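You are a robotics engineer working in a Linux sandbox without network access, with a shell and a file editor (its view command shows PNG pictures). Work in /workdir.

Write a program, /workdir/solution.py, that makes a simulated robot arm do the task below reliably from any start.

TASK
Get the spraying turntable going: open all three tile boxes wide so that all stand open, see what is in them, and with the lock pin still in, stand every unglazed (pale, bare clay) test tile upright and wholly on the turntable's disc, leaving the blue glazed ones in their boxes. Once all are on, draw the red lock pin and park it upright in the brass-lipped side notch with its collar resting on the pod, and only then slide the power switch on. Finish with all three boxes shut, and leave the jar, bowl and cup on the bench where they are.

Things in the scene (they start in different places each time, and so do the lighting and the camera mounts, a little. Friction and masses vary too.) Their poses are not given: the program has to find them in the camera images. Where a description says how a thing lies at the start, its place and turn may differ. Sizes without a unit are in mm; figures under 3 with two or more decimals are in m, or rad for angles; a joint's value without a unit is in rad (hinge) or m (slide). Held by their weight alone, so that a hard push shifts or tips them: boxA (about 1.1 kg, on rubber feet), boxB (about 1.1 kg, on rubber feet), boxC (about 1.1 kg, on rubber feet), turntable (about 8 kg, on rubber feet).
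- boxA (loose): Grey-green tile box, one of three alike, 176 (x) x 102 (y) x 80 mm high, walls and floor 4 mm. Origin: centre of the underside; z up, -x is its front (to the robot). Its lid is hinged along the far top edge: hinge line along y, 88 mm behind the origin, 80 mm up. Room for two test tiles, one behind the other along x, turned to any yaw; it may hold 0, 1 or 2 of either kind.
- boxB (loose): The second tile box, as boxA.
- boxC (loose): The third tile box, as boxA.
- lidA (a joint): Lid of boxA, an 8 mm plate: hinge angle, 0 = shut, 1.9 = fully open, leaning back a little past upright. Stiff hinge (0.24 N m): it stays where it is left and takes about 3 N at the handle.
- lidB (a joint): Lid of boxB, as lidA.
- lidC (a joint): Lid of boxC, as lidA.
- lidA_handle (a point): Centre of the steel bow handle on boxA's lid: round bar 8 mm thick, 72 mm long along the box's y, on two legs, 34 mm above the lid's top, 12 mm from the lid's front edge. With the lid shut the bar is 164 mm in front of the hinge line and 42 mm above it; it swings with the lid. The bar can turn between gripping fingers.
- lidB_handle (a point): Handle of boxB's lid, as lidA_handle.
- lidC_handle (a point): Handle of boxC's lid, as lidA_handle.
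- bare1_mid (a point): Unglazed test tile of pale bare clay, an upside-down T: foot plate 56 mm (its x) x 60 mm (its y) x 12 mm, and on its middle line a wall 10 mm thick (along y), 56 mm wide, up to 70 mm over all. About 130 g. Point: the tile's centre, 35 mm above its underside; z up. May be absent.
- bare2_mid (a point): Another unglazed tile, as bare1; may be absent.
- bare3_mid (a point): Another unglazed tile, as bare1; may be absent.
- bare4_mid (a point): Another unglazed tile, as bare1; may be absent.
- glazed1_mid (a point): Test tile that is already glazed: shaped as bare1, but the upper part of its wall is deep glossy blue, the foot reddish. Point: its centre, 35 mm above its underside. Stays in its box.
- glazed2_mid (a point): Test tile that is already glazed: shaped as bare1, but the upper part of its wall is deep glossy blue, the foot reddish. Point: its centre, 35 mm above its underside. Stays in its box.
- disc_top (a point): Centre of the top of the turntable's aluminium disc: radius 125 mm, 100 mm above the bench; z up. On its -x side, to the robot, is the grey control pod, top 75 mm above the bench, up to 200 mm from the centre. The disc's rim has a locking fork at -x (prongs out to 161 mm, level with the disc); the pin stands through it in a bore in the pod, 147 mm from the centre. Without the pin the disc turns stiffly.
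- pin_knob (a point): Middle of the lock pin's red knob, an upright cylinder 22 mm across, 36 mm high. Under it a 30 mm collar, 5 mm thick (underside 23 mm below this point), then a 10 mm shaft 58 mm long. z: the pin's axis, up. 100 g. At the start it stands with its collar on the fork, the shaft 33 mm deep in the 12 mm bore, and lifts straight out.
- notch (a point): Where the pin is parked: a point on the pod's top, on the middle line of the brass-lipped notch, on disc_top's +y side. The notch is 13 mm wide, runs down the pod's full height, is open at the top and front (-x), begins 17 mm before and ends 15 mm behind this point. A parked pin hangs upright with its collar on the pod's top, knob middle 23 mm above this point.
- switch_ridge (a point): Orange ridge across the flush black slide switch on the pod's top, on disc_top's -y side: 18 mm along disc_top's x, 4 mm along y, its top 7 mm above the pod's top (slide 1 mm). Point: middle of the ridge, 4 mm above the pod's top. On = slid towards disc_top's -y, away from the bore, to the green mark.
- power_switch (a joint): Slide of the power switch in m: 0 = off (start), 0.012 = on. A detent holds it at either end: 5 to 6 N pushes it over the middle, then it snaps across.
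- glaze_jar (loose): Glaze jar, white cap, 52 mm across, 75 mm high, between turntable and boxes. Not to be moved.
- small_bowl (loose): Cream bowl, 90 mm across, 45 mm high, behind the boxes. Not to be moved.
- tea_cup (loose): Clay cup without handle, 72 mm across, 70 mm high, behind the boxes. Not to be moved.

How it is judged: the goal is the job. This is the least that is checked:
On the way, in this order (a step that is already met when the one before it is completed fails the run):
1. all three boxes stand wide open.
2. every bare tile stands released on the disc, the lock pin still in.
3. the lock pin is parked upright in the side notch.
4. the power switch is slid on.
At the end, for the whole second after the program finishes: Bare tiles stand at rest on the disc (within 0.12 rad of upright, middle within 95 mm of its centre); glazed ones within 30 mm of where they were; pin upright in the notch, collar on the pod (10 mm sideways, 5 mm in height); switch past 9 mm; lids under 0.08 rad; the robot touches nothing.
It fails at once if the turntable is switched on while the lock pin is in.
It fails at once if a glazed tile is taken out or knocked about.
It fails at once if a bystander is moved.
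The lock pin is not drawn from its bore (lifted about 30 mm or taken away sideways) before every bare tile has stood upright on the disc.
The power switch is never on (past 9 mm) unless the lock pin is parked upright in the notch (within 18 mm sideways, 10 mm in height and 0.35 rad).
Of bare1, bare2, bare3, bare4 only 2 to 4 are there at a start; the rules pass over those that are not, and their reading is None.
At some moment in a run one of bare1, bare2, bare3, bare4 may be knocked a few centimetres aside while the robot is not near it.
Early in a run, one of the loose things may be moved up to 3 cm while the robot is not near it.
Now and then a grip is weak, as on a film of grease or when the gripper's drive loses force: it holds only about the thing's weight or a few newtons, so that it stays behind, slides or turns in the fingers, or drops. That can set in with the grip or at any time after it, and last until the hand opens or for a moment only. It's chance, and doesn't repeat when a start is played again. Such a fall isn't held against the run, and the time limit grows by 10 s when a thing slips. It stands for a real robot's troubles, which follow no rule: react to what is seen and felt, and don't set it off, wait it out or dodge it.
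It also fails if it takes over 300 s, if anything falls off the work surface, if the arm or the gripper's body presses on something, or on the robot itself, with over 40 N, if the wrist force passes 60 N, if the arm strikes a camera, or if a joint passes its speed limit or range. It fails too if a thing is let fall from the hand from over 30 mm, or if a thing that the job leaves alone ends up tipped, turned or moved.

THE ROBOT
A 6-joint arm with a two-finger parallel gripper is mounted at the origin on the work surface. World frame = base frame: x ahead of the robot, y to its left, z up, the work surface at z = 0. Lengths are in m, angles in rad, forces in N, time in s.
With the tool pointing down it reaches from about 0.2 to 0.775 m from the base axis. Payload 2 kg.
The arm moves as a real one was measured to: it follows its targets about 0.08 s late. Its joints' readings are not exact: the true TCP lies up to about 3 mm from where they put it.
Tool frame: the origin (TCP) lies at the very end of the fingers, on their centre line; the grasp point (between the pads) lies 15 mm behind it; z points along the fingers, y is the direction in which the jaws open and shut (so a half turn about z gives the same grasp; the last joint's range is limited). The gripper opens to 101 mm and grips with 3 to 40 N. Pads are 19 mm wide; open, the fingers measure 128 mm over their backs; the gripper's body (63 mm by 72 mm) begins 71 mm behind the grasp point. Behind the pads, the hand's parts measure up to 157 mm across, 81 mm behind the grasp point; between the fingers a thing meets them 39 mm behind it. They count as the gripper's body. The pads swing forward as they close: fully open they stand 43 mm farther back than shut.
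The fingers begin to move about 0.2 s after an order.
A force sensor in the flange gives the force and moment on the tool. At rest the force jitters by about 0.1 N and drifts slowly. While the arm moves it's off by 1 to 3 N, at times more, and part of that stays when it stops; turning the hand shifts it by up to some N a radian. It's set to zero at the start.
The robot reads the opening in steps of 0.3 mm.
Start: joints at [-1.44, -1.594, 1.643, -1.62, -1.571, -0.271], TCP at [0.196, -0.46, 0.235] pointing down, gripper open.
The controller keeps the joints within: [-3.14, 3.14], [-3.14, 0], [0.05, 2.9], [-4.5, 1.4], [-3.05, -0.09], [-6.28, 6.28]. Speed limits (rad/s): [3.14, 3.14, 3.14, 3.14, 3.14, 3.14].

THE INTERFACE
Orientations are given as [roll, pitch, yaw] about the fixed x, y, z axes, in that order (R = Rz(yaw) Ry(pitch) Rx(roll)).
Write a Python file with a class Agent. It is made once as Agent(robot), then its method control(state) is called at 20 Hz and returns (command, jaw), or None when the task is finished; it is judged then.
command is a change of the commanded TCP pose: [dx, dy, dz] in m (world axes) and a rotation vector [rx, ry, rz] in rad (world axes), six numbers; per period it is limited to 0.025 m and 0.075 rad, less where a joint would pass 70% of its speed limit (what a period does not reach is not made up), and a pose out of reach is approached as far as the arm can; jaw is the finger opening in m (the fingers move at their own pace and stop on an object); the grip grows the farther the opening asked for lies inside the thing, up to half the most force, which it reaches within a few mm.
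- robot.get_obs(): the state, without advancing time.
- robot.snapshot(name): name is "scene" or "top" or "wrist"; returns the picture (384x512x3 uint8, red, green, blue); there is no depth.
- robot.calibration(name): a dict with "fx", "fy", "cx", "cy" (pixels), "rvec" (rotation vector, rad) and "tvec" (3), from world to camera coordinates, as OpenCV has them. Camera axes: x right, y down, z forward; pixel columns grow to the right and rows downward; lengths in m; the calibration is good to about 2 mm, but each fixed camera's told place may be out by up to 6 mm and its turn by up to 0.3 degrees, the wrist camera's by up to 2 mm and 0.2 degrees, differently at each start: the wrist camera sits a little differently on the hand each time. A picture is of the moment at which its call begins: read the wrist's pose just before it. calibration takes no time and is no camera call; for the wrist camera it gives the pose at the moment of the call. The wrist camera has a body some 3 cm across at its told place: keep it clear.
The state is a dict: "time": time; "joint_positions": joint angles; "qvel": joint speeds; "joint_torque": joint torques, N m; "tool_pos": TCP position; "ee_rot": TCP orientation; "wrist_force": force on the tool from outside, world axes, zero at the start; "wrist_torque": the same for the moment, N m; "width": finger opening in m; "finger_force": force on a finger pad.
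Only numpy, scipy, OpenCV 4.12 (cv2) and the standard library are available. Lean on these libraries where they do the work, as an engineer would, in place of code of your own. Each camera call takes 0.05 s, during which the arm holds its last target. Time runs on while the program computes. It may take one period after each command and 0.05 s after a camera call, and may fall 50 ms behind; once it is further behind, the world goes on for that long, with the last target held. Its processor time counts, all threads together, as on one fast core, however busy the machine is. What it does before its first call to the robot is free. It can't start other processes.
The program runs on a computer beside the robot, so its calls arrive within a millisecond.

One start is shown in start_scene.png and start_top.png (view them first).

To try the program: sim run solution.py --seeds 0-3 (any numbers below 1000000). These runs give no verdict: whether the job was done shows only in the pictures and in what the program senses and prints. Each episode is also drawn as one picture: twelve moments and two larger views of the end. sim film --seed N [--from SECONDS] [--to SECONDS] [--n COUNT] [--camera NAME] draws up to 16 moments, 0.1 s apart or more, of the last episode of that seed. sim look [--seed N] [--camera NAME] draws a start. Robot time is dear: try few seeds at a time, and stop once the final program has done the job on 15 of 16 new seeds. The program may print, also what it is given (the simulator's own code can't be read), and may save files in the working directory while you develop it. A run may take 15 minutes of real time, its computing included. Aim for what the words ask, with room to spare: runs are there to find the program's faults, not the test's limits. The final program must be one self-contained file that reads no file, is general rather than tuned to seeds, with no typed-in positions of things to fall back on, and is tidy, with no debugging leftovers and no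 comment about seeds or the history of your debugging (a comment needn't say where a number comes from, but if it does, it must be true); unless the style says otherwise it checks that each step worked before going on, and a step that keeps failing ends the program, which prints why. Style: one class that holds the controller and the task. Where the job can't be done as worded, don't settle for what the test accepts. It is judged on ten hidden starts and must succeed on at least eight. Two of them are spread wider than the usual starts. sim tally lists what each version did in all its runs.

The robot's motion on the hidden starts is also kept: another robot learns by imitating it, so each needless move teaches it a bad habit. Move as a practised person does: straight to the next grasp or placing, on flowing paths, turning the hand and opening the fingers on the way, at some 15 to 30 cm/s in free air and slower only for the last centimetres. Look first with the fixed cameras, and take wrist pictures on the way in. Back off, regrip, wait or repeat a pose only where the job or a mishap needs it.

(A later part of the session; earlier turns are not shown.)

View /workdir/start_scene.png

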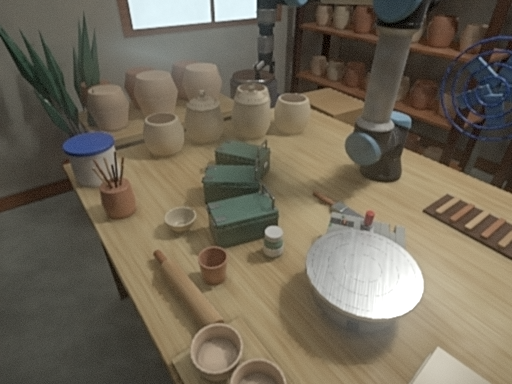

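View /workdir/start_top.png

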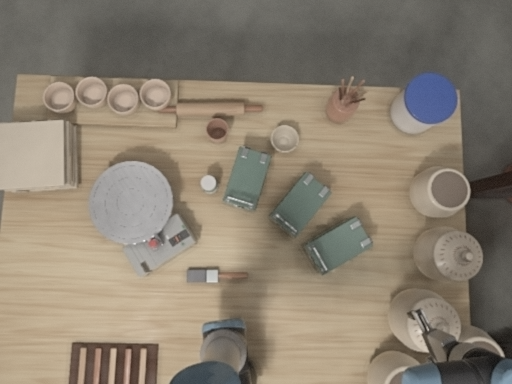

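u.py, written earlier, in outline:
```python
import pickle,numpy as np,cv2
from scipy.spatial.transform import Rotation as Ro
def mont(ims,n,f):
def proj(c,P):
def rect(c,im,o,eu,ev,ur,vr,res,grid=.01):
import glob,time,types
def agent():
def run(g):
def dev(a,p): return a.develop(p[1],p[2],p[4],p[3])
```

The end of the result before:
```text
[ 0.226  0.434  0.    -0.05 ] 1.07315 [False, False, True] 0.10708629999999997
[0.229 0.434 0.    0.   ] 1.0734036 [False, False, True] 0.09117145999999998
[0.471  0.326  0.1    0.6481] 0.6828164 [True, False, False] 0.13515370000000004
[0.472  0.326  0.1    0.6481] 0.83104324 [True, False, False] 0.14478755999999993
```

```bash
cd /workdir && mkdir -p looks && time sim look --seed 200 --camera top; ls -t pics | head -3; python -c "
import pickle
d=pickle.load(open('d/st/s0.pkl','rb')); print(type(d), d.keys() if hasattr(d,'keys') else [type(x) for x in d])"
```

```text
picture: /workdir/pics/look_18.png
look_18.png
part_1_8.png
film_51_9.png
<class 'dict'> dict_keys(['scene', 'top', 'wrist', 'st'])

real	0m2.956s
user	0m0.030s
sys	0m0.024s
```

```bash
cd /workdir && for s in $(seq 200 247); do f=$(sim look --seed $s --camera top | awk '{print $2}'); cp $f looks/$s.png; done; python - <<'E'
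from u import *
a=agent(); d=pickle.load(open('d/st/s0.pkl','rb'))
print([type(x) for x in d['top']], cv2.imread('looks/200.png').shape)
E
```

```text
[<class 'dict'>, <class 'numpy.ndarray'>] (384, 512, 3)
```

```bash
cd /workdir && cat > t4.py <<'E'
from u import *
a=agent(); d=pickle.load(open('d/st/s0.pkl','rb')); cal=d['top'][0]
ims=[]
for s in range(200,248):
    im=cv2.imread(f'looks/{s}.png')[:,:,::-1].copy()
    v=a.develop('top',cal,d['st'],im)
    B=a.find_boxes(v); T=a.find_turntable(v)
    sc=[round(a.match_lid(v,b,.004,[0])[1],2) for b in B]
    print(s,len(B),sc,[ (round(np.hypot(*b[:2]),2),round(np.degrees(np.arctan2(b[1],b[0]))),round(np.degrees(b[3]-np.arctan2(b[1],b[0])))) for b in B], None if T is None else (round(np.hypot(*T[:2]),2),round(np.degrees(np.arctan2(T[1],T[0]))),round(np.degrees(T[3]-np.arctan2(T[1],T[0])))))
    for b in B:
        P=a.project(v,a.to_world(b,[(x*.088,y*.051,.088) for x,y in((1,1),(1,-1),(-1,-1),(-1,1))])); cv2.polylines(im,[P.astype('i4')],True,(255,0,0))
    if T is not None: cv2.line(im,*[tuple(p) for p in a.project(v,a.to_world(T,[(0,0,.1),(-.147,0,.135)])).astype(int)],(255,0,0))
    ims.append(cv2.resize(im,None,fx=.5,fy=.5,interpolation=cv2.INTER_AREA))
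mont(ims,8,'m.png')
E
python t4.py | sed 's/np.float64//g'
```

View /workdir/m.png

```text
200 3 [0.87, 0.88, 0.88] [((0.5), -30, -20), ((0.57), -13, -18), ((0.61), 4, -17)] ((0.67), 31, -8)
201 3 [0.88, 0.88, 0.88] [((0.6), -25, 11), ((0.56), -12, 18), ((0.52), 6, 18)] ((0.63), 37, -11)
202 3 [0.88, 0.89, 0.88] [((0.54), -34, -11), ((0.57), -19, -7), ((0.6), -2, -8)] ((0.63), 33, -2)
203 3 [0.89, 0.88, 0.88] [((0.57), -34, -7), ((0.55), -18, -2), ((0.57), -1, -2)] ((0.61), 36, 5)
204 3 [0.8, 0.83, 0.86] [((0.5), -23, -15), ((0.49), -8, -9), ((0.53), 13, -10)] ((0.61), 39, -15)
205 3 [0.87, 0.87, 0.87] [((0.55), -31, -11), ((0.58), -17, -8), ((0.61), 0, -5)] ((0.6), 34, 7)
206 3 [0.86, 0.88, 0.88] [((0.62), -38, 12), ((0.61), -24, 13), ((0.57), -7, 12)] None
207 3 [0.88, 0.89, 0.89] [((0.6), -36, -1), ((0.61), -21, -1), ((0.57), -5, 5)] ((0.64), 28, -1)
208 3 [0.84, 0.86, 0.87] [((0.6), -45, 9), ((0.59), -28, 11), ((0.55), -10, 10)] ((0.67), 38, -4)
209 3 [0.86, 0.88, 0.88] [((0.55), -44, -1), ((0.57), -27, -4), ((0.52), -10, 4)] ((0.6), 31, 11)
210 3 [0.85, 0.86, 0.87] [((0.53), -46, 13), ((0.51), -9, -2), ((0.5), 12, -12)] ((0.6), 35, -6)
211 3 [0.88, 0.88, 0.88] [((0.6), -44, -7), ((0.62), -28, -2), ((0.61), -13, 4)] ((0.64), 26, -6)
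212 3 [0.84, 0.85, 0.87] [((0.54), -46, 1), ((0.54), -30, -2), ((0.55), -11, 3)] None
213 3 [0.87, 0.88, 0.88] [((0.61), -30, 3), ((0.61), -13, 6), ((0.54), 3, 5)] ((0.64), 35, 2)
214 3 [0.88, 0.88, 0.86] [((0.55), -38, -7), ((0.54), -21, -5), ((0.52), -4, 4)] None
215 3 [0.86, 0.86, 0.86] [((0.48), -48, -23), ((0.51), -32, -16), ((0.57), -14, -12)] ((0.6), 36, 1)
216 3 [0.83, 0.85, 0.86] [((0.55), -42, 3), ((0.55), -22, 4), ((0.54), -4, 7)] ((0.67), 27, 5)
217 2 [0.87, 0.88] [((0.53), -14, 11), ((0.51), 5, 12)] ((0.61), 39, 3)
218 3 [0.87, 0.88, 0.89] [((0.62), -24, 0), ((0.59), -11, 3), ((0.59), 7, 10)] ((0.7), 30, 0)
219 3 [0.88, 0.89, 0.87] [((0.56), -45, -13), ((0.61), -29, -7), ((0.56), -12, 7)] ((0.61), 16, 22)
220 3 [0.88, 0.88, 0.87] [((0.57), -45, -14), ((0.59), -29, -6), ((0.6), -11, 0)] None
221 3 [0.87, 0.88, 0.87] [((0.5), -50, -8), ((0.51), -31, -6), ((0.52), -13, -9)] None
222 3 [0.85, 0.87, 0.88] [((0.63), -40, -3), ((0.61), -27, 8), ((0.56), -10, 4)] None
223 3 [0.88, 0.88, 0.87] [((0.61), -22, -2), ((0.63), -8, 0), ((0.63), 8, 0)] None
224 3 [0.86, 0.89, 0.88] [((0.52), -39, -8), ((0.63), -20, 4), ((0.57), -5, -11)] ((0.61), 29, -9)
225 3 [0.87, 0.88, 0.89] [((0.6), -40, -8), ((0.62), -24, 1), ((0.6), -9, 2)] ((0.68), 20, 4)
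226 3 [0.88, 0.88, 0.88] [((0.6), -45, 0), ((0.57), -31, 7), ((0.52), -13, 9)] None
227 3 [0.89, 0.89, 0.88] [((0.62), -21, 0), ((0.63), -4, 4), ((0.56), 12, 11)] ((0.62), 36, -7)
228 3 [0.88, 0.89, 0.88] [((0.63), -34, -3), ((0.65), -21, -4), ((0.63), -3, 3)] ((0.64), 30, -7)
229 3 [0.87, 0.88, 0.88] [((0.64), -47, -4), ((0.63), -32, 6), ((0.61), -15, 7)] None
230 3 [0.88, 0.88, 0.87] [((0.53), -32, -29), ((0.59), -17, -16), ((0.61), -2, -9)] ((0.63), 27, 9)
231 3 [0.87, 0.88, 0.88] [((0.63), -41, -7), ((0.63), -27, -7), ((0.62), -10, -2)] None
232 3 [0.86, 0.86, 0.86] [((0.54), -33, -1), ((0.53), -16, -2), ((0.53), 3, -3)] ((0.63), 32, 7)
233 3 [0.88, 0.89, 0.88] [((0.61), -39, -10), ((0.64), -25, -11), ((0.65), -9, -6)] ((0.69), 27, 11)
234 3 [0.88, 0.89, 0.89] [((0.58), -43, -7), ((0.61), -26, -1), ((0.59), -10, 2)] ((0.66), 22, 6)
235 3 [0.87, 0.87, 0.87] [((0.53), -40, -21), ((0.59), -25, -17), ((0.61), -9, -17)] None
236 3 [0.85, 0.87, 0.88] [((0.58), -39, 4), ((0.56), -23, 12), ((0.54), -5, 15)] ((0.64), 33, -5)
237 3 [0.89, 0.9, 0.89] [((0.55), -34, -6), ((0.57), -17, -2), ((0.54), 0, 5)] ((0.69), 23, -7)
238 3 [0.85, 0.88, 0.89] [((0.6), -40, -9), ((0.62), -24, -8), ((0.6), -7, -1)] ((0.66), 21, 10)
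239 3 [0.89, 0.89, 0.89] [((0.57), -48, -26), ((0.62), -34, -22), ((0.61), -17, -13)] ((0.64), 15, 10)
240 3 [0.88, 0.87, 0.88] [((0.56), -25, -18), ((0.58), -10, -8), ((0.6), 6, -9)] ((0.68), 28, 1)
241 3 [0.87, 0.89, 0.88] [((0.51), -46, -23), ((0.55), -29, -21), ((0.58), 5, -2)] ((0.65), 33, 5)
242 3 [0.89, 0.89, 0.89] [((0.61), -26, -19), ((0.65), -13, -10), ((0.64), 4, -12)] ((0.63), 33, -12)
243 3 [0.86, 0.86, 0.88] [((0.51), -29, -16), ((0.54), -14, -13), ((0.59), 5, -12)] ((0.62), 27, -6)
244 3 [0.86, 0.88, 0.88] [((0.63), -44, -1), ((0.64), -30, 3), ((0.56), -14, 1)] ((0.71), 29, 3)
245 3 [0.89, 0.88, 0.88] [((0.59), -29, -8), ((0.61), -12, -6), ((0.61), 4, -7)] None
246 3 [0.89, 0.89, 0.88] [((0.53), -45, -22), ((0.6), -29, -13), ((0.6), -8, -16)] ((0.67), 19, 6)
247 3 [0.89, 0.9, 0.89] [((0.63), -27, 0), ((0.6), -14, 4), ((0.59), 4, 2)] ((0.62), 37, -11)
```

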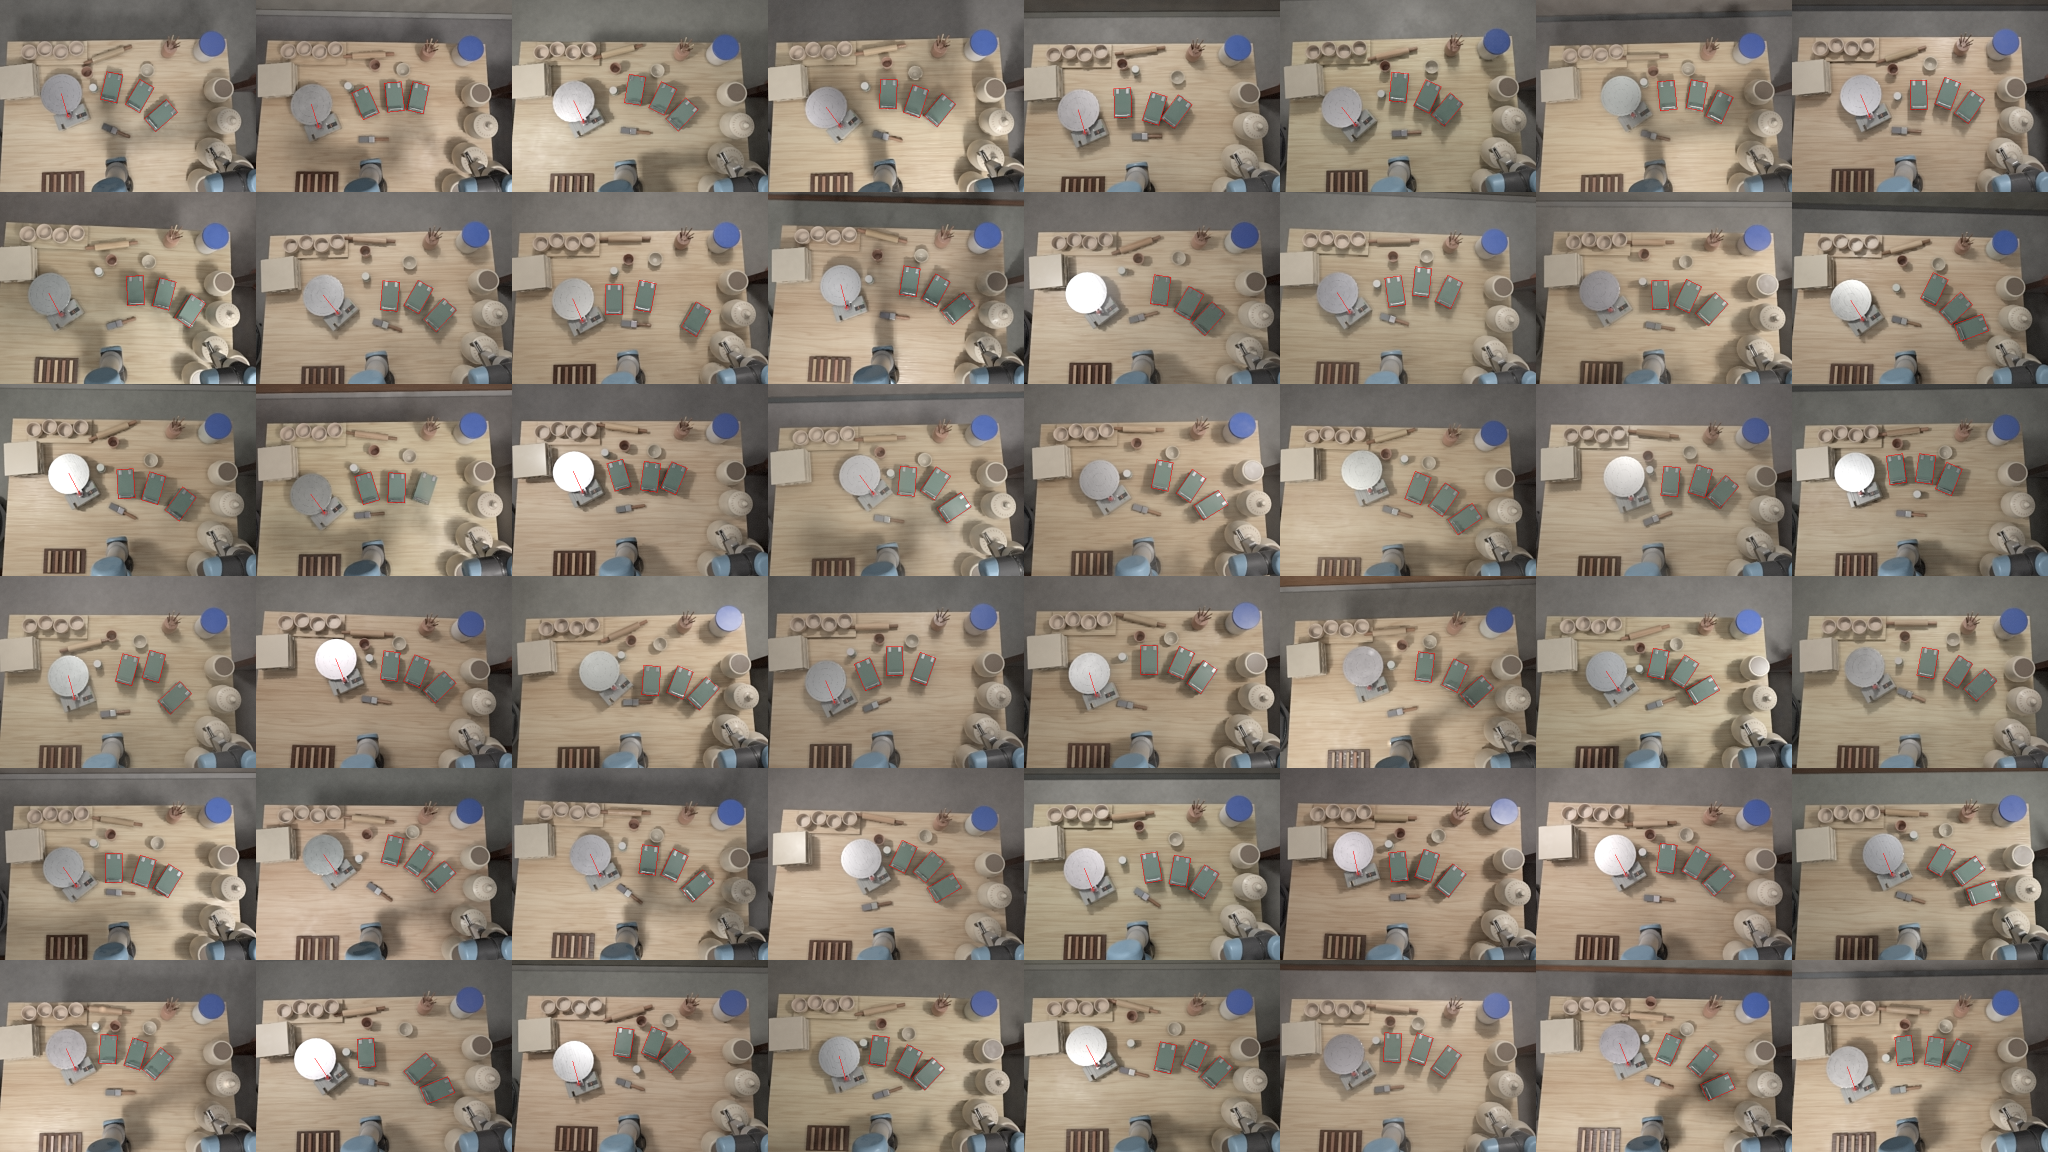

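```bash
cd /workdir && cat > t5.py <<'E'
from u import *
a=agent(); d=pickle.load(open('d/st/s0.pkl','rb')); cal=d['top'][0]; ns=a.ns
om,of=a.match,a.fit; rec={}
def m(*x,**k): r=om(*x,**k); rec['m']=r; return r
def f(*x,**k): r=of(*x,**k); rec['f']=r; return r
a.match,a.fit=m,f
ims=[]
for s in list(range(200,248))+list(range(12)):
    if s<100: d=pickle.load(open(f'd/st/s{s}.pkl','rb')); c,im=d['top']
    else: c,im=cal,cv2.imread(f'looks/{s}.png')[:,:,::-1].copy()
    v=a.develop('top',c,d['st'],im)
    T=a.find_turntable(v); ce=rec['f'][0]
    yaws = np.arctan2(ce[1], ce[0]) + np.arange(-1.5, 1.5, 0.01)
    ring = np.stack([ce[0] -.147 * np.cos(yaws), ce[1] -.147 * np.sin(yaws), 0 * yaws + .135], -1)
    red = cv2.blur(-a.sample(v, ring[None])[..., 0], (11, 1))[0]
    print(s,T is not None,rec['m'][0][:2],round(rec['m'][1],2),round(rec['f'][1],2),round(red.max(),2),round(a.wood(v,0),3))
    if T is None:
        u=a.project(v,ce[:3]).astype(int); big=cv2.copyMakeBorder(im,100,100,100,100,0)
        for q in a.project(v,ring[::10]): big[int(q[1])+100,int(q[0])+100]=(0,255,0)
        ims.append(cv2.resize(big[u[1]+25:u[1]+175,u[0]+25:u[0]+175],None,fx=3,fy=3))
if ims: mont(ims,4,'m.png')
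E
python t5.py
```

View /workdir/m.png

```text
200 True [0.572 0.344] 0.81 0.69 0.49 -0.098
201 True [0.508 0.376] 0.77 0.71 0.5 -0.126
202 True [0.528 0.34 ] 0.8 0.8 0.42 -0.091
203 True [0.492 0.36 ] 0.78 0.76 0.49 -0.102
204 True [0.476 0.38 ] 0.81 0.81 0.47 -0.103
205 True [0.492 0.336] 0.72 0.53 0.36 -0.083
206 False [0.56  0.204] 0.77 0.59 0.24 -0.106
207 True [0.564 0.3  ] 0.82 0.84 0.47 -0.122
208 True [0.528 0.416] 0.81 0.66 0.44 -0.091
209 True [0.516 0.304] 0.8 0.79 0.36 -0.113
210 True [0.496 0.344] 0.81 0.91 0.52 -0.119
211 True [0.576 0.276] 0.82 0.79 0.49 -0.114
212 False [0.532 0.336] 0.78 0.79 0.29 -0.102
213 True [0.528 0.364] 0.8 0.83 0.4 -0.097
214 False [0.544 0.328] 0.75 0.48 0.24 -0.11
215 True [0.488 0.356] 0.8 0.75 0.39 -0.115
216 True [0.6   0.304] 0.81 0.81 0.47 -0.109
217 True [0.476 0.38 ] 0.79 0.59 0.45 -0.097
218 True [0.612 0.348] 0.81 0.83 0.41 -0.117
219 True [0.588 0.164] 0.81 0.82 0.35 -0.103
220 False [0.56 0.26] 0.77 0.45 0.18 -0.121
221 False [0.62  0.224] 0.81 0.81 0.22 -0.107
222 False [0.58  0.184] 0.81 0.75 0.29 -0.098
223 False [0.608 0.34 ] 0.8 0.55 0.18 -0.098
224 True [0.536 0.3  ] 0.83 0.82 0.34 -0.098
225 True [0.64  0.236] 0.81 0.96 0.44 -0.133
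226 False [0.568 0.188] 0.76 0.67 0.21 -0.118
227 True [0.504 0.364] 0.79 0.66 0.41 -0.115
228 True [0.556 0.32 ] 0.82 0.85 0.49 -0.117
229 False [0.596 0.216] 0.8 0.58 0.21 -0.115
230 True [0.564 0.288] 0.81 0.78 0.31 -0.089
231 False [0.592 0.276] 0.81 0.61 0.28 -0.086
232 True [0.54  0.332] 0.78 0.39 0.41 -0.104
233 True [0.616 0.312] 0.81 0.84 0.4 -0.129
234 True [0.616 0.244] 0.82 0.79 0.47 -0.113
235 False [0.592 0.156] 0.78 0.53 0.24 -0.12
236 True [0.532 0.348] 0.73 0.86 0.48 -0.086
237 True [0.636 0.276] 0.83 0.76 0.51 -0.142
238 True [0.616 0.24 ] 0.81 0.96 0.49 -0.138
239 True [0.624 0.168] 0.82 0.81 0.52 -0.102
240 True [0.6   0.316] 0.8 0.75 0.43 -0.115
241 True [0.544 0.36 ] 0.81 0.91 0.66 -0.112
242 True [0.528 0.344] 0.81 0.7 0.49 -0.133
243 True [0.556 0.284] 0.81 0.82 0.54 -0.097
244 True [0.624 0.344] 0.82 0.92 0.34 -0.103
245 False [0.568 0.328] 0.78 0.56 0.23 -0.116
246 True [0.636 0.216] 0.79 0.72 0.44 -0.121
247 True [0.496 0.38 ] 0.79 0.81 0.44 -0.117
0 True [0.504 0.372] 0.81 0.9 0.43 -0.109
1 True [0.504 0.348] 0.82 0.89 0.43 -0.089
2 True [0.564 0.268] 0.82 0.84 0.4 -0.106
3 True [0.54  0.372] 0.77 0.91 0.45 -0.113
4 True [0.528 0.284] 0.76 0.65 0.48 -0.099
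5 True [0.5   0.388] 0.77 0.83 0.42 -0.121
6 True [0.52  0.396] 0.76 0.83 0.45 -0.116
7 True [0.572 0.276] 0.81 0.9 0.48 -0.132
8 True [0.496 0.34 ] 0.81 0.84 0.53 -0.113
9 True [0.556 0.304] 0.77 0.8 0.37 -0.097
10 True [0.568 0.268] 0.8 0.83 0.34 -0.105
11 True [0.504 0.404] 0.79 0.89 0.48 -0.102
```

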